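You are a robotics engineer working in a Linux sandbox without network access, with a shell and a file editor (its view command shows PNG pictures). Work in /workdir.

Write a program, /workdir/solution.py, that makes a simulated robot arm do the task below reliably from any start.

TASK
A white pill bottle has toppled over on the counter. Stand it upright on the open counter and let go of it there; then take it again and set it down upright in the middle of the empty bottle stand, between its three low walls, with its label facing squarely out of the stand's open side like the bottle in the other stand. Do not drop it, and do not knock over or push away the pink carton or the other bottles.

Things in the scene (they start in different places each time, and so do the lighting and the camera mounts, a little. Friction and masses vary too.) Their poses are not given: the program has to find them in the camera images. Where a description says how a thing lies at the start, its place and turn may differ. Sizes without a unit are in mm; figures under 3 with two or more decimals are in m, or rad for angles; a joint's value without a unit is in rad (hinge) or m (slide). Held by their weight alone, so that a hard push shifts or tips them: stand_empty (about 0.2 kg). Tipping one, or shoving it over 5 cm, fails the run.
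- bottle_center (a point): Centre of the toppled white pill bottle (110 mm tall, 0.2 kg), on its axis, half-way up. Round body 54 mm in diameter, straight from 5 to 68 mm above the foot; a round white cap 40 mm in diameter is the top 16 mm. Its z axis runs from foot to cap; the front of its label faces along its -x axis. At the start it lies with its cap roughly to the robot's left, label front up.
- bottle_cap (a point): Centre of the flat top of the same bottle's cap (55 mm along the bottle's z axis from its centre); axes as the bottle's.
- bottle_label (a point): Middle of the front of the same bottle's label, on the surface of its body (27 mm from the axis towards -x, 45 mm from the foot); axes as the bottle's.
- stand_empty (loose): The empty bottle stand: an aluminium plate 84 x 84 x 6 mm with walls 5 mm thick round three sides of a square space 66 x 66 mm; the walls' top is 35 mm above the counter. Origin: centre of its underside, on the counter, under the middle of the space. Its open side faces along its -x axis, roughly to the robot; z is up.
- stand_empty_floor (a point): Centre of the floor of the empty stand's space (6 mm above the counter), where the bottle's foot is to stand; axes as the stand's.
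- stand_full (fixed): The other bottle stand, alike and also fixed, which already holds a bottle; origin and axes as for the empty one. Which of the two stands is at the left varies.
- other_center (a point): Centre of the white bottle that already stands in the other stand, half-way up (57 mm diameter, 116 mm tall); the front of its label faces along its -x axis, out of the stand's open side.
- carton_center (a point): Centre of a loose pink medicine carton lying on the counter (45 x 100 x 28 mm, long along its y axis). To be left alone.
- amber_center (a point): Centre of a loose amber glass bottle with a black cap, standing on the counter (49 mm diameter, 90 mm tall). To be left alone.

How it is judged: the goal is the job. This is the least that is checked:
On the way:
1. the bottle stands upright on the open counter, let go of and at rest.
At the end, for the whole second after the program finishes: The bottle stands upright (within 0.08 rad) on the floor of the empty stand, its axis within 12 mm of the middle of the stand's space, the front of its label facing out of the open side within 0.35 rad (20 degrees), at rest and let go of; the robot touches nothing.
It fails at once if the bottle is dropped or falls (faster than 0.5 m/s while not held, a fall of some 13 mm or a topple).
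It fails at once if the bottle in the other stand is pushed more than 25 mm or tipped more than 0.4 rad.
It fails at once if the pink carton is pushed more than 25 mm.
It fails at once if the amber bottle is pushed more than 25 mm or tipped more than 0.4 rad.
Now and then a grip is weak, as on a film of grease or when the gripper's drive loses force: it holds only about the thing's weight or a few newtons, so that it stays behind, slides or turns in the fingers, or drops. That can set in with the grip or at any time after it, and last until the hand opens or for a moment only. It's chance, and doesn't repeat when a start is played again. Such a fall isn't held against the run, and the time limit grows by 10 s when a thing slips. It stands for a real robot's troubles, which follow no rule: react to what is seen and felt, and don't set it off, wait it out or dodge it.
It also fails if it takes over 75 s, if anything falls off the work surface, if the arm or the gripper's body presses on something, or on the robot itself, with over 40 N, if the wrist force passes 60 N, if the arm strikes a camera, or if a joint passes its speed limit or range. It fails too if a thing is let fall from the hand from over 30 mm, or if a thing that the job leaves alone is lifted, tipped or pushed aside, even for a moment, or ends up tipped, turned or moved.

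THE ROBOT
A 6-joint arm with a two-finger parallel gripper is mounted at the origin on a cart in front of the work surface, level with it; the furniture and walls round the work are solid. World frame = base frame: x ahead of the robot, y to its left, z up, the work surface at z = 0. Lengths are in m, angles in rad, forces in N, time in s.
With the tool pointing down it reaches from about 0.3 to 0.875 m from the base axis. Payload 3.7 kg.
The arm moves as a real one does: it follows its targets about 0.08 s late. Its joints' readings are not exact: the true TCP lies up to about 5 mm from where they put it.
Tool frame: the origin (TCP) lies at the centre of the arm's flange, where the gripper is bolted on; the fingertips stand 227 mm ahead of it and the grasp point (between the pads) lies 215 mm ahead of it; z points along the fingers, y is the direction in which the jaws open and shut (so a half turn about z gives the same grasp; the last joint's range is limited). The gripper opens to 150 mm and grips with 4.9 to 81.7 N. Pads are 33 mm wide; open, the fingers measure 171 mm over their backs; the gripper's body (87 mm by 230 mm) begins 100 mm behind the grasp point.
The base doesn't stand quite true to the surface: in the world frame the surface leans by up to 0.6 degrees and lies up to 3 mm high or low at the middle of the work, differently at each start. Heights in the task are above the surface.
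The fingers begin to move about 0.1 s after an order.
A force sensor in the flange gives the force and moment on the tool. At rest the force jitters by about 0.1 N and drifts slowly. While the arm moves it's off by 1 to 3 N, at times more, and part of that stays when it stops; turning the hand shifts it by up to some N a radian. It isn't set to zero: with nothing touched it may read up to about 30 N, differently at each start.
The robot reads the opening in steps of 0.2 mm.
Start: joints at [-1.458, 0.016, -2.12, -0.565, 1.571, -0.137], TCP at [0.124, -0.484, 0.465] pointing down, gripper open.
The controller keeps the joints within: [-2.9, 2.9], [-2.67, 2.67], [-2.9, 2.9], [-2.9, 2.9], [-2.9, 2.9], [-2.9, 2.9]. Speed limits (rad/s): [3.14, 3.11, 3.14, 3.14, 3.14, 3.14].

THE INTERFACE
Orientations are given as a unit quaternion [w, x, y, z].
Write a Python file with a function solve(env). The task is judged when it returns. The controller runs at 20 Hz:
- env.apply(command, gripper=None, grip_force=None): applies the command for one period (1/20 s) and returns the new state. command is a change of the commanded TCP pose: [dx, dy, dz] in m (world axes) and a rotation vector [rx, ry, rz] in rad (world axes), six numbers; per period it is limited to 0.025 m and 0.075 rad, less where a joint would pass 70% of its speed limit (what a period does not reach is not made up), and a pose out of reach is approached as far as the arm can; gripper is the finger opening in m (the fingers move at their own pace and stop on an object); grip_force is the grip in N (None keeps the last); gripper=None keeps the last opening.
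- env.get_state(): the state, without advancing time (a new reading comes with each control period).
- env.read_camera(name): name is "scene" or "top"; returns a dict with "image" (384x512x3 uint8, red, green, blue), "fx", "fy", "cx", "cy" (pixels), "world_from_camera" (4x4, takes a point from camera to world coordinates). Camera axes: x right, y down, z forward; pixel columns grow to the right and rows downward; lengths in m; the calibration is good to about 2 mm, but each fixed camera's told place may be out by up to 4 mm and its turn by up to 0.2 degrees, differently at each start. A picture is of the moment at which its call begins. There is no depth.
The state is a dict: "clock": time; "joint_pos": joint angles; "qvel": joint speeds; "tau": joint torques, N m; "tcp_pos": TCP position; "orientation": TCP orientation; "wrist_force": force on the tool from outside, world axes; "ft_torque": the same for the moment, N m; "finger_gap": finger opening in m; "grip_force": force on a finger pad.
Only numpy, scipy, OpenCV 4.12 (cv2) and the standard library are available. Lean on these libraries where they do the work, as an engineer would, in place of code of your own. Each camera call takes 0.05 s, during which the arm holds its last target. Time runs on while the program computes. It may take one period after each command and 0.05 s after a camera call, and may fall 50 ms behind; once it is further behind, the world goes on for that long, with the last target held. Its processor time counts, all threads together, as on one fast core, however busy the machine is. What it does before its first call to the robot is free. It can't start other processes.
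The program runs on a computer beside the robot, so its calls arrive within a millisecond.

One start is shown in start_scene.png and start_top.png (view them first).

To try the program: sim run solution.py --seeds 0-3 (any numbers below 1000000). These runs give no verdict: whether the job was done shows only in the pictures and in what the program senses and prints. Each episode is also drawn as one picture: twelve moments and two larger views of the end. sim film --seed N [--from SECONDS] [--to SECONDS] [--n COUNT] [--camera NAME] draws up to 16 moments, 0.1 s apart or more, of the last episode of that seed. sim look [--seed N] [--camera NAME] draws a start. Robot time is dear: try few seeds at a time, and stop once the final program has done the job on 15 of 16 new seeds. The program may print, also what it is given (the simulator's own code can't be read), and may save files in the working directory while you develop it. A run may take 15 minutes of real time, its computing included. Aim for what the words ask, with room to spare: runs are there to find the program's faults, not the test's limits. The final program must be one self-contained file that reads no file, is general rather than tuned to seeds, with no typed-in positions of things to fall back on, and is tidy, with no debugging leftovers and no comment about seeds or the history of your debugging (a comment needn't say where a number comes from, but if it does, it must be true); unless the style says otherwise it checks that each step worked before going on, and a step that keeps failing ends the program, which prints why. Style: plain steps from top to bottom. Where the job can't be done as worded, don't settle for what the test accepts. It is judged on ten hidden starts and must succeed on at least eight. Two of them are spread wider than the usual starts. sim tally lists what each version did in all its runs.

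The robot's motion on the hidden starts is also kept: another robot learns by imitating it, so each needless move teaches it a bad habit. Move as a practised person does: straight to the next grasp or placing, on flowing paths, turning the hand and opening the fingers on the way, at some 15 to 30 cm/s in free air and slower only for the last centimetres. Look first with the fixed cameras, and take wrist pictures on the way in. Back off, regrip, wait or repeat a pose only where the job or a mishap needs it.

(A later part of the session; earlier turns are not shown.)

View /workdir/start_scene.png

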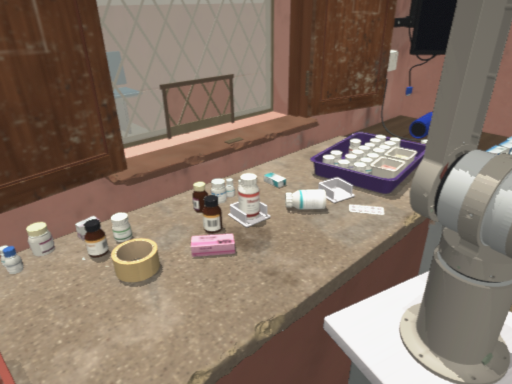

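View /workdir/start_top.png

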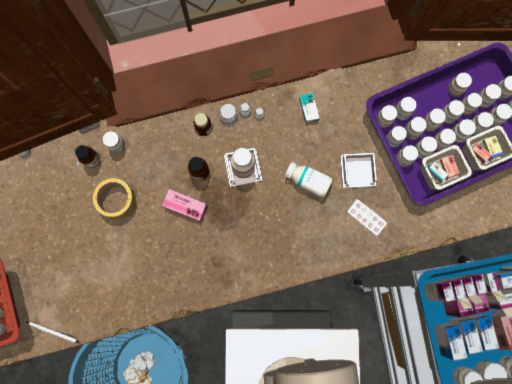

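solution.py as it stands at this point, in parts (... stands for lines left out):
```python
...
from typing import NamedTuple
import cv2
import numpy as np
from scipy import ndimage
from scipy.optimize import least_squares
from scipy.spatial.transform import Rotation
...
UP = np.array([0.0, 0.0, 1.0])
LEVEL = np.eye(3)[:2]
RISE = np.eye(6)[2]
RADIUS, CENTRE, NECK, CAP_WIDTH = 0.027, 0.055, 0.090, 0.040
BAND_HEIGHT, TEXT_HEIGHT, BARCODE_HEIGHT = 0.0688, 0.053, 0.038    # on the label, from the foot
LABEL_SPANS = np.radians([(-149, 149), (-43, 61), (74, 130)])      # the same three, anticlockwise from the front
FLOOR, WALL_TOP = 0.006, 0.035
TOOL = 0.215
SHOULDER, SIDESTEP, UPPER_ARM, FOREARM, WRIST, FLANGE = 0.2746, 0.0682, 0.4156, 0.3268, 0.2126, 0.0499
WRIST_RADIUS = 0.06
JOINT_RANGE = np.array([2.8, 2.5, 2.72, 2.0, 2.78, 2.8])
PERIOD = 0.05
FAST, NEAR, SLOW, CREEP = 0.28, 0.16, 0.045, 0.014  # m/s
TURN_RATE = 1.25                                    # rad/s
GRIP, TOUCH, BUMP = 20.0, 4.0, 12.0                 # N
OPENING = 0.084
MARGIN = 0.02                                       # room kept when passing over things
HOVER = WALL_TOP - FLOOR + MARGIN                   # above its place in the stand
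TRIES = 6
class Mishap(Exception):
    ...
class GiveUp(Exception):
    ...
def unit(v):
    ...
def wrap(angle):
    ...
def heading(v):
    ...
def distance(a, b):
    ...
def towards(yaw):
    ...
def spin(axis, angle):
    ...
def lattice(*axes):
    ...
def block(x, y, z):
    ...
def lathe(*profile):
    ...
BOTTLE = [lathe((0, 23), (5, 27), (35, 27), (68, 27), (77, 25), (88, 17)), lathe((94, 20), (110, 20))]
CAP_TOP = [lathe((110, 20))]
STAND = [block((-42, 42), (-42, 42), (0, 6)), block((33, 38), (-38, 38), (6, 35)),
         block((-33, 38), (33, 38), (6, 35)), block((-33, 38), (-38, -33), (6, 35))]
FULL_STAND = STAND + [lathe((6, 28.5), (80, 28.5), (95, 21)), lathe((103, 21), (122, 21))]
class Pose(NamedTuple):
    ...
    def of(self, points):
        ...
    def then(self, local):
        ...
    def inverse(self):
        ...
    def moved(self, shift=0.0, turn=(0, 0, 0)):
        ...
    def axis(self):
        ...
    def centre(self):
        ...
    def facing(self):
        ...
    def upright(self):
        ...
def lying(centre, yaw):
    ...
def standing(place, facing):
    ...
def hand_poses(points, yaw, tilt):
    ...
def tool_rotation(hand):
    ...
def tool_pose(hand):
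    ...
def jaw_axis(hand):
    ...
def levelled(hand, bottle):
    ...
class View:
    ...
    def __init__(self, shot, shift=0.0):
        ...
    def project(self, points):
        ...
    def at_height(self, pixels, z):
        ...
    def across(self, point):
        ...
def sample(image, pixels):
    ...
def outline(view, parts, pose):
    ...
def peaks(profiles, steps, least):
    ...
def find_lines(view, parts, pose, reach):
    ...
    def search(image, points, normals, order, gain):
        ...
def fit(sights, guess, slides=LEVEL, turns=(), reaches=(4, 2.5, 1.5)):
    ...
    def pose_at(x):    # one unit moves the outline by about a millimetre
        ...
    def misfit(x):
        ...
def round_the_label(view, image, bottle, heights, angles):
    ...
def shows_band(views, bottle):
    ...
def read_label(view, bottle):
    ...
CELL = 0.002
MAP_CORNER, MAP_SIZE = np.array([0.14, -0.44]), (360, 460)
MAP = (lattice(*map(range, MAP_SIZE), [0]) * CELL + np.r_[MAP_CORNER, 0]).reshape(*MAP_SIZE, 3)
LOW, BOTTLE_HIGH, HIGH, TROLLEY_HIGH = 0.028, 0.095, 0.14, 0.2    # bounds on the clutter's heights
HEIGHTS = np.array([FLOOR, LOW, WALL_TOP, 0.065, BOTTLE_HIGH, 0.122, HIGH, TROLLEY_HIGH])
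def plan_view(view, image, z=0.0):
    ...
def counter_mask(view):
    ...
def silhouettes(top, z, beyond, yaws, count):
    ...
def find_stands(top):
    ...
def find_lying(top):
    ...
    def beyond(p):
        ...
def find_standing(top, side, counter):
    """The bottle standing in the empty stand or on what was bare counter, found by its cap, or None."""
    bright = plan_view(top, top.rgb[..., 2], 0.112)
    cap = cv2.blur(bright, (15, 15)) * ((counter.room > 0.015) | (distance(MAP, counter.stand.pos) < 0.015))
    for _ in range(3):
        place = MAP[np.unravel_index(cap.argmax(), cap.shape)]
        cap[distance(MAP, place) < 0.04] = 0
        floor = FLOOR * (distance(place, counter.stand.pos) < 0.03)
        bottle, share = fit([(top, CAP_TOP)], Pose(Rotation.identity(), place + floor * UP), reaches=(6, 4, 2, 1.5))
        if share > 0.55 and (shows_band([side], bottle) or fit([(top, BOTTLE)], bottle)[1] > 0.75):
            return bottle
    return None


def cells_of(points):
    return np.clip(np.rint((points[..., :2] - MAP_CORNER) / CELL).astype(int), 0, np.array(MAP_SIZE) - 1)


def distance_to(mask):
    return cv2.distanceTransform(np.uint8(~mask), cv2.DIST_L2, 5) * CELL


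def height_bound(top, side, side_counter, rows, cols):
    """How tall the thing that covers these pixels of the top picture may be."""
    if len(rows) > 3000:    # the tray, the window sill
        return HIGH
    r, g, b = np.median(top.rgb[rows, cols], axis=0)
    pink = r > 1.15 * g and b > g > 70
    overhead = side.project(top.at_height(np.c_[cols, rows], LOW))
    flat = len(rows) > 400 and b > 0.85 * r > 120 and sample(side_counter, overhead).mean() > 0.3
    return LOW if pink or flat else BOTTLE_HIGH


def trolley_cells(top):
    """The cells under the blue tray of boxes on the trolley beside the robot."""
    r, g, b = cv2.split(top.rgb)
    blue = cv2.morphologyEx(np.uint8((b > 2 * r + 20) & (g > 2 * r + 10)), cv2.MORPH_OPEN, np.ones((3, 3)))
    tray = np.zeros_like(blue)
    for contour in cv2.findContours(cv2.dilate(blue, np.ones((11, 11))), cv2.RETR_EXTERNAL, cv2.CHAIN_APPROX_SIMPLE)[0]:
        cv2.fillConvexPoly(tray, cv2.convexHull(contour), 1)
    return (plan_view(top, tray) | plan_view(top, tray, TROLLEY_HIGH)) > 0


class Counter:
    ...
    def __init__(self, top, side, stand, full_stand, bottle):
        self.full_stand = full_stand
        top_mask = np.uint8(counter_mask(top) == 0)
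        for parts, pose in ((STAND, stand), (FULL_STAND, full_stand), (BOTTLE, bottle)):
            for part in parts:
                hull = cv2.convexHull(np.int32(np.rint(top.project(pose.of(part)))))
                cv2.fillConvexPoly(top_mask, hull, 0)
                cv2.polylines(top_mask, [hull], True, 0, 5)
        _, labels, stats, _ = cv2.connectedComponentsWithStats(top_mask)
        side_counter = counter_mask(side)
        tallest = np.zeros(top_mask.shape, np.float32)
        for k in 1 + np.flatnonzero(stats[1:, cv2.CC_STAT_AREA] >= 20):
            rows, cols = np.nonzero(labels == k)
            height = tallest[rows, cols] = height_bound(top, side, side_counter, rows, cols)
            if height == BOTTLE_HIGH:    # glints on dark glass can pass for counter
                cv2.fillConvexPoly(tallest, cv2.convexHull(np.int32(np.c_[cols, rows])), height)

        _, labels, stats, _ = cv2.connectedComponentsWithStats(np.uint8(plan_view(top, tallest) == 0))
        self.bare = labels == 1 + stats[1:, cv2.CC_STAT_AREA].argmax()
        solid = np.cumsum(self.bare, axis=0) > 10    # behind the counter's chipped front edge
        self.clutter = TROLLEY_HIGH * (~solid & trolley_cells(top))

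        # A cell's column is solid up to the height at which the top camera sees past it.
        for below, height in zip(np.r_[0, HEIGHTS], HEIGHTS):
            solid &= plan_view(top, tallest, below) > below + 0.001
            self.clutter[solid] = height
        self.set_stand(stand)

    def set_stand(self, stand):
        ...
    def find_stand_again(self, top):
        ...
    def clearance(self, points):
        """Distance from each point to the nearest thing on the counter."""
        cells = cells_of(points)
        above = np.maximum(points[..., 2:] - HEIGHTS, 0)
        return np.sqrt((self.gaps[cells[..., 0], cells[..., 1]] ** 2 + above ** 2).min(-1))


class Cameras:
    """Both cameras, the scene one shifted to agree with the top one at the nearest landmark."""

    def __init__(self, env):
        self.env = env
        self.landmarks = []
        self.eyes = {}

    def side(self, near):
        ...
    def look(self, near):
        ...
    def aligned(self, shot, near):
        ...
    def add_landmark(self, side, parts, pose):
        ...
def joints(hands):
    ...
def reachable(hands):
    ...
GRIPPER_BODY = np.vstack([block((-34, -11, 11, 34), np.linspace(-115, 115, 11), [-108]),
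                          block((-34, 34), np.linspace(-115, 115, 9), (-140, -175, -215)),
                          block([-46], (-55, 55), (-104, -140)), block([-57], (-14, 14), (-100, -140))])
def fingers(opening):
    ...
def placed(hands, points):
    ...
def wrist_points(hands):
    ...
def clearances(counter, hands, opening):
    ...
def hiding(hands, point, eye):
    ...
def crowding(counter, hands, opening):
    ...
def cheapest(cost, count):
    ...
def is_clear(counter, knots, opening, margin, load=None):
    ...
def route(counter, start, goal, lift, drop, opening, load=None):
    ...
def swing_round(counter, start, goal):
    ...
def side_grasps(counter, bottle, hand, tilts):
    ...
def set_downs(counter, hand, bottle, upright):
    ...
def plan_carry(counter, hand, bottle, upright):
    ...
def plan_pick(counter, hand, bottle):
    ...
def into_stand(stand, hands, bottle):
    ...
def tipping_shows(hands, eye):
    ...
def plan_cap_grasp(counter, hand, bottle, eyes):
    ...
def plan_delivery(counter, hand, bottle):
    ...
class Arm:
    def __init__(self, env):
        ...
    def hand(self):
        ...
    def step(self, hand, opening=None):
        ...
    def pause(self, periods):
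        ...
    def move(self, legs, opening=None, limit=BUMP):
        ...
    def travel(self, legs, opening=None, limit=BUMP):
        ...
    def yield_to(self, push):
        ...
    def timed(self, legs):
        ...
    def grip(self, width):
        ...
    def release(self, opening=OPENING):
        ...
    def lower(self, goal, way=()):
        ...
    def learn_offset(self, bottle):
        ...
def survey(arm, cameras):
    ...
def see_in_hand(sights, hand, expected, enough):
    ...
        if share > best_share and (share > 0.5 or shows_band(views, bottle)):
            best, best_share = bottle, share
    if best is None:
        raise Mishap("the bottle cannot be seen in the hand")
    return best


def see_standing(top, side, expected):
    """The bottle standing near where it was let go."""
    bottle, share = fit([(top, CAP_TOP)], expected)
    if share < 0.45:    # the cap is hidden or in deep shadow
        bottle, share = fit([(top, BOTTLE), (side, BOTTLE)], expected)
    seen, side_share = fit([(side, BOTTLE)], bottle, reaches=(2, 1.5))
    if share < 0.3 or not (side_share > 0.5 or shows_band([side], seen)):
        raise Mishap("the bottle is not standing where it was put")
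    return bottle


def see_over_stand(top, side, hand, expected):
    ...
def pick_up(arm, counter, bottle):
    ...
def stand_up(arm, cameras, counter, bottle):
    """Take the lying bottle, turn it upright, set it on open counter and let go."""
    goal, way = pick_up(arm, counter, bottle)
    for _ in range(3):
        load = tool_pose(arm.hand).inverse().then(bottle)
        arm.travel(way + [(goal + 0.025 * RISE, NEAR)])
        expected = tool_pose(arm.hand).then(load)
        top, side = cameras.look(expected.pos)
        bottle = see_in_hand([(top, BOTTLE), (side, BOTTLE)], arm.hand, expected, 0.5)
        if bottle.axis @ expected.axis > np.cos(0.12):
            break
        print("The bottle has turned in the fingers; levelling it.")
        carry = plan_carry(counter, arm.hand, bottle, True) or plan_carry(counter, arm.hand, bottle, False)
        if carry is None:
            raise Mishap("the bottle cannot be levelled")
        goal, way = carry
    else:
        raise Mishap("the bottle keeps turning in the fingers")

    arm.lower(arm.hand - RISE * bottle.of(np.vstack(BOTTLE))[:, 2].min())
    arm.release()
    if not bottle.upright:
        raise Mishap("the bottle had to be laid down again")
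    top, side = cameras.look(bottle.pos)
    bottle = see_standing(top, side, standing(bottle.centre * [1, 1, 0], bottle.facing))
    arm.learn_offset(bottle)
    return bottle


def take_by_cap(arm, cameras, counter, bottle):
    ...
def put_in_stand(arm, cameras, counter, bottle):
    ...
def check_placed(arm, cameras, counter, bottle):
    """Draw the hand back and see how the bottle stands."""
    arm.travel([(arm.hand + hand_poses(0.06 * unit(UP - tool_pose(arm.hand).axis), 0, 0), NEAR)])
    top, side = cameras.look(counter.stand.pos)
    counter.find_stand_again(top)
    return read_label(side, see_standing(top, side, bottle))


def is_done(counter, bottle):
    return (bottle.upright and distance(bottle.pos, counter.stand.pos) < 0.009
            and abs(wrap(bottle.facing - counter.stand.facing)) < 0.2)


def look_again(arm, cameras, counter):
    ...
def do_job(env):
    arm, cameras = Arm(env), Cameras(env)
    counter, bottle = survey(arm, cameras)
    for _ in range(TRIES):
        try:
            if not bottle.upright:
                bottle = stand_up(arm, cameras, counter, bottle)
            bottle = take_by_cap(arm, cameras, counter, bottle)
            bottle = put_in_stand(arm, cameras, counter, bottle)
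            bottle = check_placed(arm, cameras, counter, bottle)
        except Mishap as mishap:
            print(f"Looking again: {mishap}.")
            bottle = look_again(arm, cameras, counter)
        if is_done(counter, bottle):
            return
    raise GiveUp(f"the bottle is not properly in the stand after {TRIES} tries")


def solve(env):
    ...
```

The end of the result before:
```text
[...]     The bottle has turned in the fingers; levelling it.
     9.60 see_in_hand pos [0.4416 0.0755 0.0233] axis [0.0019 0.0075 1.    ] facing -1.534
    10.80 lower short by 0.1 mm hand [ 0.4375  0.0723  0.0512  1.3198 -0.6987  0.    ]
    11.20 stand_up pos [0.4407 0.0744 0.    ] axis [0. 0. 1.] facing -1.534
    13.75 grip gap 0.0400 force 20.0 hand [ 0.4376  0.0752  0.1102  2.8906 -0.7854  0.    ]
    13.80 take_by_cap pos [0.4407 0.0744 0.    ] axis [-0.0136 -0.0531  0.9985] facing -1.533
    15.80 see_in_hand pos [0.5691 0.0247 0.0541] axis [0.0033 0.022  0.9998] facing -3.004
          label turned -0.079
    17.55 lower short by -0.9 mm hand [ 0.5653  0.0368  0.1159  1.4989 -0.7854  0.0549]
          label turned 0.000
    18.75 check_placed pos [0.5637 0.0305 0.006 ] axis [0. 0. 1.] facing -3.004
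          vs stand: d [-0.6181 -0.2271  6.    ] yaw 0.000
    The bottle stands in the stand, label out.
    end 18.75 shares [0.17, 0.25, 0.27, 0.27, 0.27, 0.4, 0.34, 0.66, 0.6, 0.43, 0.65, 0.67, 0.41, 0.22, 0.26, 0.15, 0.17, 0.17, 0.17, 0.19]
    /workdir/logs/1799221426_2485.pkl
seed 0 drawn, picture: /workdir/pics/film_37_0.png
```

```bash
cd /workdir; python3 - <<'E'
exec(open('/workdir/ed.py').read())
sub("def height_bound","def trolley_cells",'''def filled(mask, least, grow):
    """The convex hulls of a mask's patches of at least `least` pixels, grown by `grow` pixels."""
    hulls = np.zeros(mask.shape, np.uint8)
    for contour in cv2.findContours(np.uint8(mask), cv2.RETR_EXTERNAL, cv2.CHAIN_APPROX_SIMPLE)[0]:
        if cv2.contourArea(contour) >= least:
            cv2.fillConvexPoly(hulls, cv2.convexHull(contour), 1)
    return cv2.dilate(hulls, np.ones((2 * grow + 1, 2 * grow + 1)))


def clutter_heights(top, side, known):
    """For each pixel of the top picture, how tall the thing there may be, leaving out the known things."""
    r, g, b = cv2.split(top.rgb)
    carton = filled((r > 1.15 * g) & (r > b) & (b > g) & (g > 60), 200, 3)
    things = np.uint8((counter_mask(top) == 0) & (carton == 0))
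    for parts, pose in known:
        for part in parts:
            hull = cv2.convexHull(np.int32(np.rint(top.project(pose.of(part)))))
            cv2.fillConvexPoly(things, hull, 0)
            cv2.polylines(things, [hull], True, 0, 5)
    tallest = np.float32(LOW * carton)
    side_counter = counter_mask(side)
    _, labels, stats, _ = cv2.connectedComponentsWithStats(things)
    for k in 1 + np.flatnonzero(stats[1:, cv2.CC_STAT_AREA] >= 20):
        patch = labels == k
        pixels = np.argwhere(patch)[:, ::-1]
        white = np.median(b[patch]) > 0.75 * np.median(r[patch]) > 90
        if len(pixels) > 3000:    # the tray, the window sill
            tallest[patch] = HIGH
        elif len(pixels) > 400 and white and sample(side_counter, side.project(top.at_height(pixels, LOW))).mean() > 0.3:
            tallest[patch] = LOW    # the scene camera sees counter just over it
        else:    # filled in, as glints on dark glass can pass for counter
            tallest = np.maximum(tallest, np.float32(BOTTLE_HIGH) * filled(patch, 0, 0))
    return tallest


''')
sub("    blue = cv2.morphologyEx","    return (plan_view(top, tray)",'''    tray = filled(cv2.dilate(np.uint8((b > 2 * r + 20) & (g > 2 * r + 10)), np.ones((11, 11))), 1000, 0)
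''')
sub("        top_mask = np.uint8(counter_mask(top) == 0)","        _, labels, stats, _ = cv2.connectedComponentsWithStats(np.uint8(plan_view(top, tallest)",'''        tallest = clutter_heights(top, side, [(STAND, stand), (FULL_STAND, full_stand), (BOTTLE, bottle)])
''')
rep('''

class Cameras:''','''
    def hides_label(self, view, bottle):
        """Whether something stands between a camera and the standing bottle's label."""
        label = bottle.of(TEXT_HEIGHT * UP)
        return self.clearance(label + np.arange(0.05, 0.4, 0.01)[:, None] * unit(view.eye - label)).min() < 0.015


class Cameras:''')
rep("def see_standing(top, side, expected):","def see_standing(top, side, counter, expected):")
rep("if share < 0.3 or not (side_share > 0.5 or shows_band([side], seen)):","if share < 0.3 or not (side_share > 0.5 or shows_band([side], seen) or counter.hides_label(side, bottle)):")
rep("see_standing(top, side, standing(","see_standing(top, side, counter, standing(")
rep("    return read_label(side, see_standing(top, side, bottle))","    bottle = see_standing(top, side, counter, bottle)\n    return bottle if counter.hides_label(side, bottle) else read_label(side, bottle)")
rep("Pose(Rotation.identity(), place + floor * UP), reaches=(6, 4, 2, 1.5))\n        if share > 0.55 and (shows_band([side], bottle) or fit([(top, BOTTLE)], bottle)[1] > 0.75):",
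"standing(place + floor * UP, 0.0), reaches=(6, 4, 2, 1.5))\n        if share > 0.55 and (shows_band([side], bottle) or fit([(top, BOTTLE)], bottle)[1] > 0.75\n                             or share > 0.8 and counter.hides_label(side, bottle)):")
rep("counter.stand.facing)) < 0.2)","counter.stand.facing)) < 0.14)")
rep("TRIES = 6","TRIES, LAST_START = 6, 62.0                         # no try begins after this many seconds")
rep('''            return
    raise GiveUp(f"the bottle is not''','''            return
        if arm.state["clock"] > LAST_START:
            raise GiveUp("there is no time for another try")
    raise GiveUp(f"the bottle is not''')
save()
E
OMP_NUM_THREADS=1 OPENBLAS_NUM_THREADS=1 python3 t3.py | grep -v "^   " | cut -c1-150; awk 'length>120{print FILENAME": "FNR": "length}' solution.py; cat solution.py
```

View /workdir/p.png

```text
0 0.34 0.08 0.03 grasp [1.319 0.785 0.   ] goal [ 0.463 -0.059  0.05   1.319 -0.785  0.   ] cap [ 0.11   2.628 -0.785  0.   ] 1 final [ 0.565  0.034  
1 0.35 0.08 0.03 grasp [1.887 0.785 0.   ] goal [ 0.451 -0.023  0.05   1.101 -0.785  0.   ] cap [ 0.11   2.672 -0.785  0.   ] 1 final [ 0.584  0.05   
2 0.34 0.06 0.02 grasp [1.778 0.785 0.   ] goal [ 0.475  0.085  0.05   1.254 -0.785  0.   ] cap [ 0.11   3.087 -0.785  0.   ] 1 final [ 0.597  0.069  
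3 0.31 0.07 0.03 grasp [1.469 0.785 0.   ] goal [ 0.463 -0.047  0.05   1.207 -0.785  0.   ] cap [ 0.11   3.04  -0.785  0.   ] 1 final [ 0.589  0.078  
4 0.33 0.08 0.02 grasp [1.53  0.785 0.   ] goal [ 0.451  0.049  0.05   1.268 -0.785  0.   ] cap [ 0.11   3.362 -0.785  0.   ] 1 final [ 0.576  0.133  
5 0.32 0.06 0.03 grasp [1.356 0.785 0.   ] goal [ 0.403 -0.023  0.05   1.356 -0.785  0.   ] cap [ 0.11   2.665 -0.785  0.   ] 1 final [ 0.509 -0.176  
6 0.33 0.08 0.03 grasp [1.89  0.785 0.   ] goal [ 0.427  0.073  0.05   1.366 -0.785  0.   ] cap [ 0.11   2.675 -0.785  0.   ] 1 final [ 0.5   -0.081  
7 0.33 0.06 0.02 grasp [1.385 0.698 0.   ] goal [ 0.451  0.085  0.05   1.385 -0.873  0.   ] cap [ 0.11   2.956 -0.785  0.   ] 1 final [ 0.578  0.061  
8 0.31 0.06 0.03 grasp [2.119 0.175 0.   ] goal [ 0.355  0.145  0.042  1.334 -1.396  0.   ] cap [ 0.11   2.643 -0.785  0.   ] 1 final [ 0.581 -0.139  
9 0.32 0.09 0.03 grasp [1.922 0.785 0.   ] goal [ 0.416  0.121  0.05   1.66  -0.785  0.   ] cap [ 0.11   2.446 -0.785  0.   ] 1 final [ 0.525 -0.177  
10 0.33 0.07 0.04 grasp [1.388 0.349 0.   ] goal [ 0.439 -0.011  0.05   1.388 -1.222  0.   ] cap [ 0.11   3.22  -0.785  0.   ] 3 final [ 0.492  0.138 
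11 0.32 0.07 0.03 grasp [1.152 0.175 0.   ] goal [ 0.392  0.133  0.042  1.413 -1.396  0.   ] cap [ 0.11   2.984 -0.785  0.   ] 1 final [ 0.553 -0.054 
solution.py: 440: 121
solution.py: 485: 128
solution.py: 626: 123
solution.py: 667: 122
solution.py: 721: 123
"""Stand a toppled pill bottle up on the counter, then set it in the empty stand, label out.

Places are in the top camera's version of the world frame. The arm is a few millimetres off that
frame, so the hand leans aside when it carries the bottle, and the cameras guide it down.
A hand pose is (x, y, z, yaw, tilt, roll): the grasp point, a turn about the vertical, a lean about
the jaws' axis towards the heading `yaw`, and a slight slope of the jaws' axis.
"""
from typing import NamedTuple

import cv2
import numpy as np
from scipy import ndimage
from scipy.optimize import least_squares
from scipy.spatial.transform import Rotation

# ---------------------------------------------------------------- sizes and settings

UP = np.array([0.0, 0.0, 1.0])
LEVEL = np.eye(3)[:2]
RISE = np.eye(6)[2]

RADIUS, CENTRE, NECK, CAP_WIDTH = 0.027, 0.055, 0.090, 0.040
BAND_HEIGHT, TEXT_HEIGHT, BARCODE_HEIGHT = 0.0688, 0.053, 0.038    # on the label, from the foot
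LABEL_SPANS = np.radians([(-149, 149), (-43, 61), (74, 130)])      # the same three, anticlockwise from the front
FLOOR, WALL_TOP = 0.006, 0.035

TOOL = 0.215
SHOULDER, SIDESTEP, UPPER_ARM, FOREARM, WRIST, FLANGE = 0.2746, 0.0682, 0.4156, 0.3268, 0.2126, 0.0499
WRIST_RADIUS = 0.06
JOINT_RANGE = np.array([2.8, 2.5, 2.72, 2.0, 2.78, 2.8])

PERIOD = 0.05
FAST, NEAR, SLOW, CREEP = 0.28, 0.16, 0.045, 0.014  # m/s
TURN_RATE = 1.25                                    # rad/s
GRIP, TOUCH, BUMP = 20.0, 4.0, 12.0                 # N
OPENING = 0.084
MARGIN = 0.02                                       # room kept when passing over things
HOVER = WALL_TOP - FLOOR + MARGIN                   # above its place in the stand
TRIES, LAST_START = 6, 62.0                         # no try begins after this many seconds


class Mishap(Exception):
    """A step did not work; the job can go on after a fresh look."""


class GiveUp(Exception):
    """The job cannot go on."""


# ---------------------------------------------------------------- geometry

def unit(v):
    return v / np.linalg.norm(v, axis=-1, keepdims=True)


def wrap(angle):
    return (angle + np.pi) % (2 * np.pi) - np.pi


def heading(v):
    return np.arctan2(v[1], v[0])


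def distance(a, b):
    return np.linalg.norm(a[..., :2] - b[..., :2], axis=-1)


def towards(yaw):
    return np.stack([np.cos(yaw), np.sin(yaw), 0 * yaw], -1)


def spin(axis, angle):
    return Rotation.from_rotvec(np.multiply.outer(angle, axis))


def lattice(*axes):
    return np.stack(np.meshgrid(*axes, indexing="ij"), -1).reshape(-1, len(axes)).astype(float)


def block(x, y, z):
    """Points of a box, from coordinates in mm."""
    return lattice(x, y, z) / 1000


def lathe(*profile):
    """Points of a round solid, from (height, radius) pairs in mm."""
    ring = towards(np.linspace(0, 2 * np.pi, 32, endpoint=False))
    return np.vstack([ring * r + UP * z for z, r in profile]) / 1000


# Each thing is a list of convex parts.
BOTTLE = [lathe((0, 23), (5, 27), (35, 27), (68, 27), (77, 25), (88, 17)), lathe((94, 20), (110, 20))]
CAP_TOP = [lathe((110, 20))]
STAND = [block((-42, 42), (-42, 42), (0, 6)), block((33, 38), (-38, 38), (6, 35)),
         block((-33, 38), (33, 38), (6, 35)), block((-33, 38), (-38, -33), (6, 35))]
FULL_STAND = STAND + [lathe((6, 28.5), (80, 28.5), (95, 21)), lathe((103, 21), (122, 21))]


class Pose(NamedTuple):
    rot: Rotation
    pos: np.ndarray

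    def of(self, points):
        return self.rot.apply(points) + self.pos

    def then(self, local):
        return Pose(self.rot * local.rot, self.of(local.pos))

    def inverse(self):
        return Pose(self.rot.inv(), -self.rot.inv().apply(self.pos))

    def moved(self, shift=0.0, turn=(0, 0, 0)):
        """Shifted, and turned by a rotation vector about the point at the bottle's half height."""
        rot = Rotation.from_rotvec(turn) * self.rot
        return Pose(rot, self.centre + shift - rot.apply(CENTRE * UP))

    @property
    def axis(self):
        return self.rot.apply(UP)

    @property
    def centre(self):
        return self.of(CENTRE * UP)

    @property
    def facing(self):
        """Heading of the label's front, or of a stand's open side."""
        return heading(self.rot.apply([-1, 0, 0]))

    @property
    def upright(self):
        return self.axis[2] > 0.7


def lying(centre, yaw):
    rot = Rotation.from_euler("ZY", [yaw, np.pi / 2])
    return Pose(rot, np.r_[centre[:2], RADIUS] - rot.apply(CENTRE * UP))


def standing(place, facing):
    return Pose(spin(UP, facing + np.pi), place)


def hand_poses(points, yaw, tilt):
    return np.stack(np.broadcast_arrays(*np.transpose(points), yaw, tilt, 0.0), -1)


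def tool_rotation(hand):
    return Rotation.from_euler("ZXY", hand[..., [3, 5, 4]] + [0, 0, np.pi])


def tool_pose(hand):
    return Pose(tool_rotation(hand), hand[:3])


def jaw_axis(hand):
    return towards(hand[3] + np.pi / 2)


def levelled(hand, bottle):
    """The hand pose and the held, nearly upright bottle after turning the hand to make it plumb."""
    tilt, roll = np.arcsin([-bottle.axis @ towards(hand[3]), bottle.axis @ jaw_axis(hand)])
    level = hand + [0, 0, 0, 0, tilt, roll]
    return level, tool_pose(level).then(tool_pose(hand).inverse().then(bottle))


# ---------------------------------------------------------------- seeing

class View:
    """One picture and its camera."""

    def __init__(self, shot, shift=0.0):
        self.shot = shot
        self.rgb = shot["image"].astype(np.float32)
        self.focal = np.array([shot["fx"], shot["fy"]])
        self.centre = np.array([shot["cx"], shot["cy"]])
        self.axes = shot["world_from_camera"][:3, :3]
        self.eye = shot["world_from_camera"][:3, 3] + shift
        r, g, b = cv2.split(self.rgb)
        self.pale = b - 0.5 * r
        self.teal = (np.minimum(g, b) - r) / (g + 20)

    def project(self, points):
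        p = (points - self.eye) @ self.axes
        return p[..., :2] / p[..., 2:] * self.focal + self.centre

    def at_height(self, pixels, z):
        rays = np.c_[(pixels - self.centre) / self.focal, np.ones(len(pixels))] @ self.axes.T
        return self.eye + rays * (z - self.eye[2]) / rays[:, 2:]

    def across(self, point):
        """The level direction square to the line of sight."""
        return unit(np.cross(UP, point - self.eye))


def sample(image, pixels):
    return ndimage.map_coordinates(image, [pixels[..., 1], pixels[..., 0]], order=1, mode="nearest")


def outline(view, parts, pose):
    """Model points along a thing's outline in a picture, and the outward normals there."""
    hulls, points, normals = [], [], []
    for part in parts:
        pixels = view.project(pose.of(part)).astype(np.float32)
        corners = cv2.convexHull(pixels, returnPoints=False).ravel()
        corners = np.r_[corners, corners[0]]
        sides = np.diff(pixels[corners], axis=0)
        along = np.r_[0, np.cumsum(np.linalg.norm(sides, axis=1))]
        steps = np.arange(0.5, along[-1], 1.3)
        points.append(np.stack([np.interp(steps, along, c) for c in part[corners].T], 1))
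        normals.append(unit(sides[np.searchsorted(along, steps) - 1]) @ [[0, -1], [1, 0]])
        hulls.append(pixels[corners])
    points, normals = np.vstack(points), np.vstack(normals)
    beyond = (view.project(pose.of(points)) + 1.5 * normals).tolist()
    outer = [all(cv2.pointPolygonTest(hull, p, False) < 0 for hull in hulls) for p in beyond]
    return points[outer], normals[outer]


def peaks(profiles, steps, least):
    """Each profile's highest peak, between the samples, and whether it is a true one above `least`."""
    peak = 4 + profiles[:, 4:-4].argmax(1)
    before, at, after = (profiles[np.arange(len(peak)), peak + k] for k in (-1, 0, 1))
    offset = steps[peak] + 0.125 * (before - after) / np.minimum(before - 2 * at + after, -1e-6)
    return offset, (at > least) & (at >= before) & (at >= after)


def find_lines(view, parts, pose, reach):
    """Match a thing's outline, and the bottle's teal band, to the picture within `reach` pixels.

    Returns model points, their normals in the picture, the pixels matched, and which were found.
    """
    steps = np.arange(-reach - 1, reach + 1.01, 0.25)

    def search(image, points, normals, order, gain):
        pixels = view.project(pose.of(points))
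        profiles = sample(image, pixels[:, None] + steps[:, None] * normals[:, None])
        offset, found = peaks(gain * ndimage.gaussian_filter1d(profiles, 2, axis=1, order=order), steps, 1)
        return points, normals, pixels + offset[:, None] * normals, found

    lines = [search(view.pale, *outline(view, parts, pose), order=1, gain=-0.8)]
    if parts is BOTTLE:
        ring = towards(np.arange(0, 6.28, 0.1))
        ring = RADIUS * ring[pose.rot.apply(ring) @ unit(view.eye - pose.centre) > 0.55] + BAND_HEIGHT * UP
        if len(ring):
            along = unit(view.project(pose.of(ring + 0.001 * UP)) - view.project(pose.of(ring)))
            lines.append(search(view.teal, ring, along, order=0, gain=8))
    return [np.concatenate(column) for column in zip(*lines)]


def fit(sights, guess, slides=LEVEL, turns=(), reaches=(4, 2.5, 1.5)):
    """Slide and turn a thing along the given axes until its outline lies on the pictures' edges.

    `sights` pairs each view with the parts to look for in it. Returns the pose and the share
    of the outline that matched.
    """
    slides, turns = np.reshape(slides, (-1, 3)), np.reshape(turns, (-1, 3))

    def pose_at(x):    # one unit moves the outline by about a millimetre
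        return guess.moved(x[:len(slides)] @ slides / 1000, x[len(slides):] @ turns / 40)

    def misfit(x):
        pose = pose_at(x)
        gaps = [np.vecdot(view.project(pose.of(points)) - pixels, normals)[found]
                for (view, _), (points, normals, pixels, found) in zip(sights, lines)]
        return np.concatenate(gaps + [0.03 * x])

    x = np.zeros(len(slides) + len(turns))
    for reach in reaches:
        lines = [find_lines(view, parts, pose_at(x), reach) for view, parts in sights]
        x = least_squares(misfit, x, loss="soft_l1", f_scale=0.15 * reach, x_scale=10, max_nfev=5).x
    return pose_at(x), (abs(misfit(x)[:-len(x)]) < 0.8).sum() / sum(len(line[0]) for line in lines)


def round_the_label(view, image, bottle, heights, angles):
    """An image's values round the bottle's body, and how squarely each angle faces the camera."""
    normals = -towards(angles)
    points = bottle.of((RADIUS * normals + np.multiply.outer(heights, UP)[:, None]).reshape(-1, 3))
    values = sample(image, view.project(points)).reshape(len(heights), -1)
    return values, bottle.rot.apply(normals) @ unit(view.eye - bottle.centre)


def shows_band(views, bottle):
    """Whether some of the teal band is where this pose of the bottle puts it."""
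    for view in views:
        heights = BAND_HEIGHT + np.array([0, -0.008, 0.008])
        teal, facing = round_the_label(view, view.teal, bottle, heights, np.arange(0, 6.28, 0.1))
        if np.sum((teal[0] - teal[1:].max(0) > 0.1) & (facing > 0.4)) >= 3:
            return True
    return False


def read_label(view, bottle):
    """The bottle, turned about its axis so that its band, lettering and barcode match the picture."""
    seen, _ = fit([(view, BOTTLE)], bottle, unit(np.cross(bottle.axis, view.eye - bottle.centre)), reaches=[2])
    angles = np.radians(np.arange(0, 360, 1.5))
    heights = [BAND_HEIGHT, TEXT_HEIGHT - 0.002, TEXT_HEIGHT, TEXT_HEIGHT + 0.002, BARCODE_HEIGHT, 0.061]
    teal, facing = round_the_label(view, view.teal, seen, heights, angles)
    green, _ = round_the_label(view, view.rgb[..., 1], seen, heights, angles)
    weight = (facing > 0.42) * facing * (abs(teal[4]) < 0.1) * (green[5] > 70)
    text = ndimage.gaussian_filter1d(teal[1:4].mean(0) - teal[4], 2, mode="wrap")
    ink = [(teal[0] - teal[4]) / 0.3, text / max(0.6 * (text * (weight > 0)).max(), 0.03),
           (0.9 - green[4] / (green[5] + 1)) / 0.25]
    marks = np.array([(angles - angles[:, None] - span[0]) % (2 * np.pi) < np.ptp(span) for span in LABEL_SPANS])
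    match = np.einsum("kta,ka->t", marks, weight * (2 * np.clip(ink, 0, 1) - 1))
    match += 1.5 * np.cos(angles)    # where the picture leaves it open, keep to what was known
    return bottle.moved(turn=angles[match.argmax()] * bottle.axis)


# ---------------------------------------------------------------- the counter's map

CELL = 0.002
MAP_CORNER, MAP_SIZE = np.array([0.14, -0.44]), (360, 460)
MAP = (lattice(*map(range, MAP_SIZE), [0]) * CELL + np.r_[MAP_CORNER, 0]).reshape(*MAP_SIZE, 3)
LOW, BOTTLE_HIGH, HIGH, TROLLEY_HIGH = 0.028, 0.095, 0.14, 0.2    # bounds on the clutter's heights
HEIGHTS = np.array([FLOOR, LOW, WALL_TOP, 0.065, BOTTLE_HIGH, 0.122, HIGH, TROLLEY_HIGH])


def plan_view(view, image, z=0.0):
    """An image resampled on the map's cells, at height z."""
    corners = np.float32([[0, 0], [100, 0], [0, 100], [100, 100]])
    pixels = view.project(MAP[0, 0] + np.c_[corners[:, ::-1] * CELL, np.full(4, z)])
    warp = cv2.getPerspectiveTransform(corners, pixels.astype(np.float32))
< truncated lines 340-748 >
...get at the standing bottle")


def plan_delivery(counter, hand, bottle):
    """The way for a bottle held by its cap to just above the stand, or None."""
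    level, plumb = levelled(hand, bottle)
    goal = into_stand(counter.stand, level[None], plumb)[0]
    load = tool_pose(hand).inverse().then(bottle)
    way = route(counter, hand, goal, FLOOR + HOVER - bottle.pos[2], HOVER, CAP_WIDTH, load)
    return way and way + [(goal + HOVER * RISE, NEAR)]


# ---------------------------------------------------------------- moving

class Arm:
    def __init__(self, env):
        self.env = env
        self.state = env.get_state()
        self.target = Pose(Rotation.from_quat(self.state["orientation"], scalar_first=True), self.state["tcp_pos"])
        q = self.state["joint_pos"]
        self.own_hand = hand_poses(self.target.of(TOOL * UP), q[0] + np.pi - q[5], 0)
        self.offset = np.zeros(6)    # the hand as the top camera would see it, less as the arm has it
        self.held_width = None
        self.forces = [self.state["wrist_force"]] * 10

    @property
    def hand(self):
        return self.own_hand + self.offset

    def step(self, hand, opening=None):
        """Aim at a hand pose for one period, watching the grip."""
        self.own_hand = hand - self.offset
        rot = tool_rotation(hand)
        target = Pose(rot, self.own_hand[:3] - rot.apply(TOOL * UP))
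        command = np.r_[target.pos - self.target.pos, (rot * self.target.rot.inv()).as_rotvec()]
        self.state, self.target = self.env.apply(command, gripper=opening, grip_force=GRIP), target
        self.forces = self.forces[1:] + [self.state["wrist_force"]]
        if self.held_width and self.state["finger_gap"] < self.held_width - 0.004:
            raise Mishap("the bottle slipped in the fingers")

    def pause(self, periods):
        for _ in range(periods):
            self.step(self.hand)

    def move(self, legs, opening=None, limit=BUMP):
        """Flow through (hand pose, speed) legs. A push over `limit` stops the hand: returns whether one did."""
        for hand in self.timed(legs):
            self.step(hand, opening)
            push = self.forces[-1] - np.median(self.forces[:6], axis=0)
            if (push[2] if limit < BUMP else np.linalg.norm(push)) > limit:
                self.yield_to(push)
                return True
        return False

    def travel(self, legs, opening=None, limit=BUMP):
        if self.move(legs, opening, limit):
            raise Mishap("the hand bumped into something")

    def yield_to(self, push):
        """Aim at where the hand is, rather than on into what stopped it."""
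        rot = Rotation.from_quat(self.state["orientation"], scalar_first=True)
        here = self.state["tcp_pos"] + rot.apply(TOOL * UP) + self.offset[:3]
        self.step(np.r_[here + 0.0003 * unit(push), self.hand[3:]])

    def timed(self, legs):
        """One hand pose per period along the legs, with the corners, start and stop rounded off."""
        knots, times = [self.hand], [0.0]
        for goal, speed in legs:
            hands = np.linspace(knots[-1], goal, 12)
            q, wrist, _ = joints(hands)
            change = goal - knots[-1]
            times.append(times[-1] + max(
                np.linalg.norm(change[:3]) / speed, np.linalg.norm(change[3:]) / TURN_RATE, 1e-6,
                11 * np.linalg.norm(np.diff(wrist, axis=0), axis=1).max() / 0.42,
                11 * abs(np.diff(q, axis=0)).max() / 1.8))
            knots.append(goal)
        window = np.hanning(10)[1:-1]
        ticks = np.arange(2 - len(window), np.ceil(times[-1] / PERIOD) + len(window)) * PERIOD
        return np.stack([np.convolve(np.interp(ticks, times, c), window / window.sum(), "valid")
                         for c in np.transpose(knots)], 1)

    def grip(self, width):
        """Close the fingers and check that they firmly hold something of this width."""
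        for _ in range(3):
            for k in range(30):
                gap = self.state["finger_gap"]
                self.step(self.hand, 0.0)
                if k > 3 and gap - self.state["finger_gap"] < 0.0003:
                    break
            if abs(self.state["finger_gap"] - width) > 0.005:
                raise Mishap("the fingers did not close on the bottle")
            if self.state["grip_force"] > GRIP / 2:
                self.held_width = self.state["finger_gap"]
                return
            print("The grip is weak; taking hold again.")
            self.release(width + 0.02)
        raise GiveUp("the gripper has no force")

    def release(self, opening=OPENING):
        self.held_width = None
        for _ in range(30):
            self.step(self.hand, opening)
            if self.state["finger_gap"] > opening - 0.008:
                return
        raise GiveUp("the fingers do not open")

    def lower(self, goal, way=()):
        """Come down until the load touches a surface expected at `goal`; returns how far short it stopped."""
        above = goal + RISE * min(0.007, self.hand[2] - goal[2])
        self.move([*way, (above, SLOW), (goal - 0.009 * RISE, CREEP)], limit=TOUCH)
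        return self.hand[2] - goal[2]

    def learn_offset(self, bottle):
        """The jaws have centred the bottle, so it shows where the hand is along their axis."""
        jaw = jaw_axis(self.hand)
        self.offset[:3] += jaw * ((bottle.centre - self.hand[:3]) @ jaw)


# ---------------------------------------------------------------- the steps

def survey(arm, cameras):
    """Find the stands and the bottle and map the counter, while the arm is out of the way."""
    top, side = cameras.look(arm.hand[:3])
    stand, full_stand = find_stands(top)
    bottle = find_lying(top)
    if bottle is None:
        raise GiveUp("the toppled bottle was not found")
    bottle = read_label(top, bottle)
    for parts, pose in ((BOTTLE, bottle), (STAND, stand)):
        cameras.add_landmark(side, parts, pose)

    # Until the hand has been seen: the cameras are equally good across the scene camera's line
    # of sight, and the top one is the better along it.
    shift, across = cameras.aligned(side.shot, bottle.pos).eye - side.eye, side.across(bottle.pos)
    arm.offset[:3] = 0.2 * shift + 0.3 * across * (shift @ across)
    return Counter(top, side, stand, full_stand, bottle), bottle


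def see_in_hand(sights, hand, expected, enough):
    """The held bottle's pose: near the expected one, or else turned and slid down in the fingers."""
    jaw, views = jaw_axis(hand), [view for view, _ in sights]
    bottle, share = fit(sights, expected, np.eye(3), jaw, (5, 2.5, 1.5))
    if share > 0.6 or (share > enough and shows_band(views, bottle)):
        return bottle
    best, best_share = None, 0.3
    for turn, sag in lattice(np.radians(np.arange(-90, 91, 18)), (0, 0.012, 0.024)):
        bottle, share = fit(sights, expected.moved(-sag * UP, turn * jaw), np.eye(3), jaw, (4, 1.5))
        if share > best_share and (share > 0.5 or shows_band(views, bottle)):
            best, best_share = bottle, share
    if best is None:
        raise Mishap("the bottle cannot be seen in the hand")
    return best


def see_standing(top, side, counter, expected):
    """The bottle standing near where it was let go."""
    bottle, share = fit([(top, CAP_TOP)], expected)
    if share < 0.45:    # the cap is hidden or in deep shadow
        bottle, share = fit([(top, BOTTLE), (side, BOTTLE)], expected)
    seen, side_share = fit([(side, BOTTLE)], bottle, reaches=(2, 1.5))
    if share < 0.3 or not (side_share > 0.5 or shows_band([side], seen) or counter.hides_label(side, bottle)):
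        raise Mishap("the bottle is not standing where it was put")
    return bottle


def see_over_stand(top, side, hand, expected):
    """The pose of the bottle held by its cap: its place from above, its lean and label from the side."""
    bottle = see_in_hand([(top, CAP_TOP), (side, BOTTLE)], hand, expected, 0.3)
    leaning, _ = fit([(side, BOTTLE)], bottle, [side.across(bottle.pos), UP], jaw_axis(hand), (2.5, 1.5))
    rot = leaning.rot if leaning.axis @ expected.axis < np.cos(0.04) else expected.rot    # less may be shadow
    bottle = Pose(rot, bottle.centre - rot.apply(CENTRE * UP))
    seen, share = fit([(top, CAP_TOP)], bottle)
    return read_label(side, seen if share > 0.45 else bottle)


def pick_up(arm, counter, bottle):
    """Take the lying bottle across its body; returns the plan for setting it down."""
    grasp, opening, way, carry = plan_pick(counter, arm.hand, bottle)
    if clearances(counter, grasp[None], opening)[0][0] > 0.012 and opening == OPENING:
        arm.travel(way + [(grasp + 0.012 * RISE, NEAR), (grasp, SLOW)], opening)
    else:    # a fingertip might land on something
        arm.travel(way + [(grasp + 0.045 * RISE, NEAR), (grasp + 0.033 * RISE, SLOW)], opening)
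        arm.travel([(grasp, CREEP)], limit=TOUCH)
    arm.grip(2 * RADIUS)
    return carry


def stand_up(arm, cameras, counter, bottle):
    """Take the lying bottle, turn it upright, set it on open counter and let go."""
    goal, way = pick_up(arm, counter, bottle)
    for _ in range(3):
        load = tool_pose(arm.hand).inverse().then(bottle)
        arm.travel(way + [(goal + 0.025 * RISE, NEAR)])
        expected = tool_pose(arm.hand).then(load)
        top, side = cameras.look(expected.pos)
        bottle = see_in_hand([(top, BOTTLE), (side, BOTTLE)], arm.hand, expected, 0.5)
        if bottle.axis @ expected.axis > np.cos(0.12):
            break
        print("The bottle has turned in the fingers; levelling it.")
        carry = plan_carry(counter, arm.hand, bottle, True) or plan_carry(counter, arm.hand, bottle, False)
        if carry is None:
            raise Mishap("the bottle cannot be levelled")
        goal, way = carry
    else:
        raise Mishap("the bottle keeps turning in the fingers")

    arm.lower(arm.hand - RISE * bottle.of(np.vstack(BOTTLE))[:, 2].min())
    arm.release()
    if not bottle.upright:
        raise Mishap("the bottle had to be laid down again")
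    top, side = cameras.look(bottle.pos)
    bottle = see_standing(top, side, counter, standing(bottle.centre * [1, 1, 0], bottle.facing))
    arm.learn_offset(bottle)
    return bottle


def take_by_cap(arm, cameras, counter, bottle):
    """Take the standing bottle by its cap; returns its pose in the fingers, which may tip it a little."""
    grasp, way = plan_cap_grasp(counter, arm.hand, bottle, cameras.eyes)
    arm.travel(way + [(grasp, NEAR)], OPENING)
    arm.grip(CAP_WIDTH)
    side, jaw = cameras.side(bottle.pos), jaw_axis(grasp)
    if tipping_shows(grasp, side.eye):
        tipped, share = fit([(side, BOTTLE)], bottle, [jaw, UP], towards(grasp[3]))
        if share > 0.4:
            return Pose(tipped.rot, bottle.pos)
    return bottle


def put_in_stand(arm, cameras, counter, bottle):
    """Carry the held bottle over the stand, square it up there by sight, set it down and let go."""
    load = tool_pose(arm.hand).inverse().then(bottle)
    way = plan_delivery(counter, arm.hand, bottle)
    if way is None:
        raise Mishap("there is no clear way to the stand")
    for _ in range(4):
        arm.travel(way)
        top, side = cameras.look(counter.stand.pos)
        bottle = see_over_stand(top, side, arm.hand, tool_pose(arm.hand).then(load))
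        load = tool_pose(arm.hand).inverse().then(bottle)

        level, bottle = levelled(arm.hand, bottle)
        goal = into_stand(counter.stand, level[None], bottle)[0]
        if crowding(counter, goal[None], OPENING)[0] == np.inf:    # the rest of the turn needs a fresh grasp
            goal = into_stand(standing(counter.stand.pos, bottle.facing), level[None], bottle)[0]
        way = [(goal + HOVER * RISE, NEAR)]
        if np.linalg.norm(goal[3:] - arm.hand[3:]) > 0.3:
            continue
        if arm.lower(goal, [(goal + (HOVER - 0.012) * RISE, NEAR / 2)]) < 0.012:
            arm.release()
            return standing(counter.stand.pos + FLOOR * UP, tool_pose(arm.hand).then(load).facing)
        print("The bottle met a wall of the stand; lining it up again.")
        counter.find_stand_again(cameras.look(counter.stand.pos)[0])
    raise Mishap("the bottle would not go into the stand")


def check_placed(arm, cameras, counter, bottle):
    """Draw the hand back and see how the bottle stands."""
    arm.travel([(arm.hand + hand_poses(0.06 * unit(UP - tool_pose(arm.hand).axis), 0, 0), NEAR)])
    top, side = cameras.look(counter.stand.pos)
    counter.find_stand_again(top)
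    bottle = see_standing(top, side, counter, bottle)
    return bottle if counter.hides_label(side, bottle) else read_label(side, bottle)


def is_done(counter, bottle):
    return (bottle.upright and distance(bottle.pos, counter.stand.pos) < 0.009
            and abs(wrap(bottle.facing - counter.stand.facing)) < 0.14)


def look_again(arm, cameras, counter):
    """After a mishap: put down what is still held, draw aside, and find the bottle once it is at rest."""
    arm.held_width = None
    arm.pause(3)
    if arm.state["finger_gap"] > 0.02 and arm.state["grip_force"] > 1:
        lowest = placed(arm.hand[None], fingers(0))[..., 2].min()
        arm.move([(arm.hand - RISE * (lowest - 0.012), 2 * CREEP)], limit=TOUCH)
    arm.release()
    clear = arm.hand + RISE * max(0.19 - arm.hand[2], 0.02)
    aside = hand_poses(0.47 * towards(-0.7) + (TROLLEY_HIGH + 0.06) * UP, np.clip(arm.hand[3], 1, 4), 0)
    arm.move([(clear, NEAR), (aside, FAST)])

    last = None
    for _ in range(12):
        top, side = cameras.look(counter.stand.pos)
        bottle = find_standing(top, side, counter) or find_lying(top)
        if bottle is not None and last is not None and distance(bottle.centre, last.centre) < 0.0015:
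            counter.find_stand_again(top)
            return read_label(side if bottle.upright else top, bottle)
        last = bottle
        arm.pause(3)
    raise GiveUp("the bottle was not found standing or lying at rest")


def do_job(env):
    arm, cameras = Arm(env), Cameras(env)
    counter, bottle = survey(arm, cameras)
    for _ in range(TRIES):
        try:
            if not bottle.upright:
                bottle = stand_up(arm, cameras, counter, bottle)
            bottle = take_by_cap(arm, cameras, counter, bottle)
            bottle = put_in_stand(arm, cameras, counter, bottle)
            bottle = check_placed(arm, cameras, counter, bottle)
        except Mishap as mishap:
            print(f"Looking again: {mishap}.")
            bottle = look_again(arm, cameras, counter)
        if is_done(counter, bottle):
            return
        if arm.state["clock"] > LAST_START:
            raise GiveUp("there is no time for another try")
    raise GiveUp(f"the bottle is not properly in the stand after {TRIES} tries")


def solve(env):
    try:
        do_job(env)
        print("The bottle stands in the stand, label out.")
    except GiveUp as reason:
        print(f"Stopped: {reason}.")
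```

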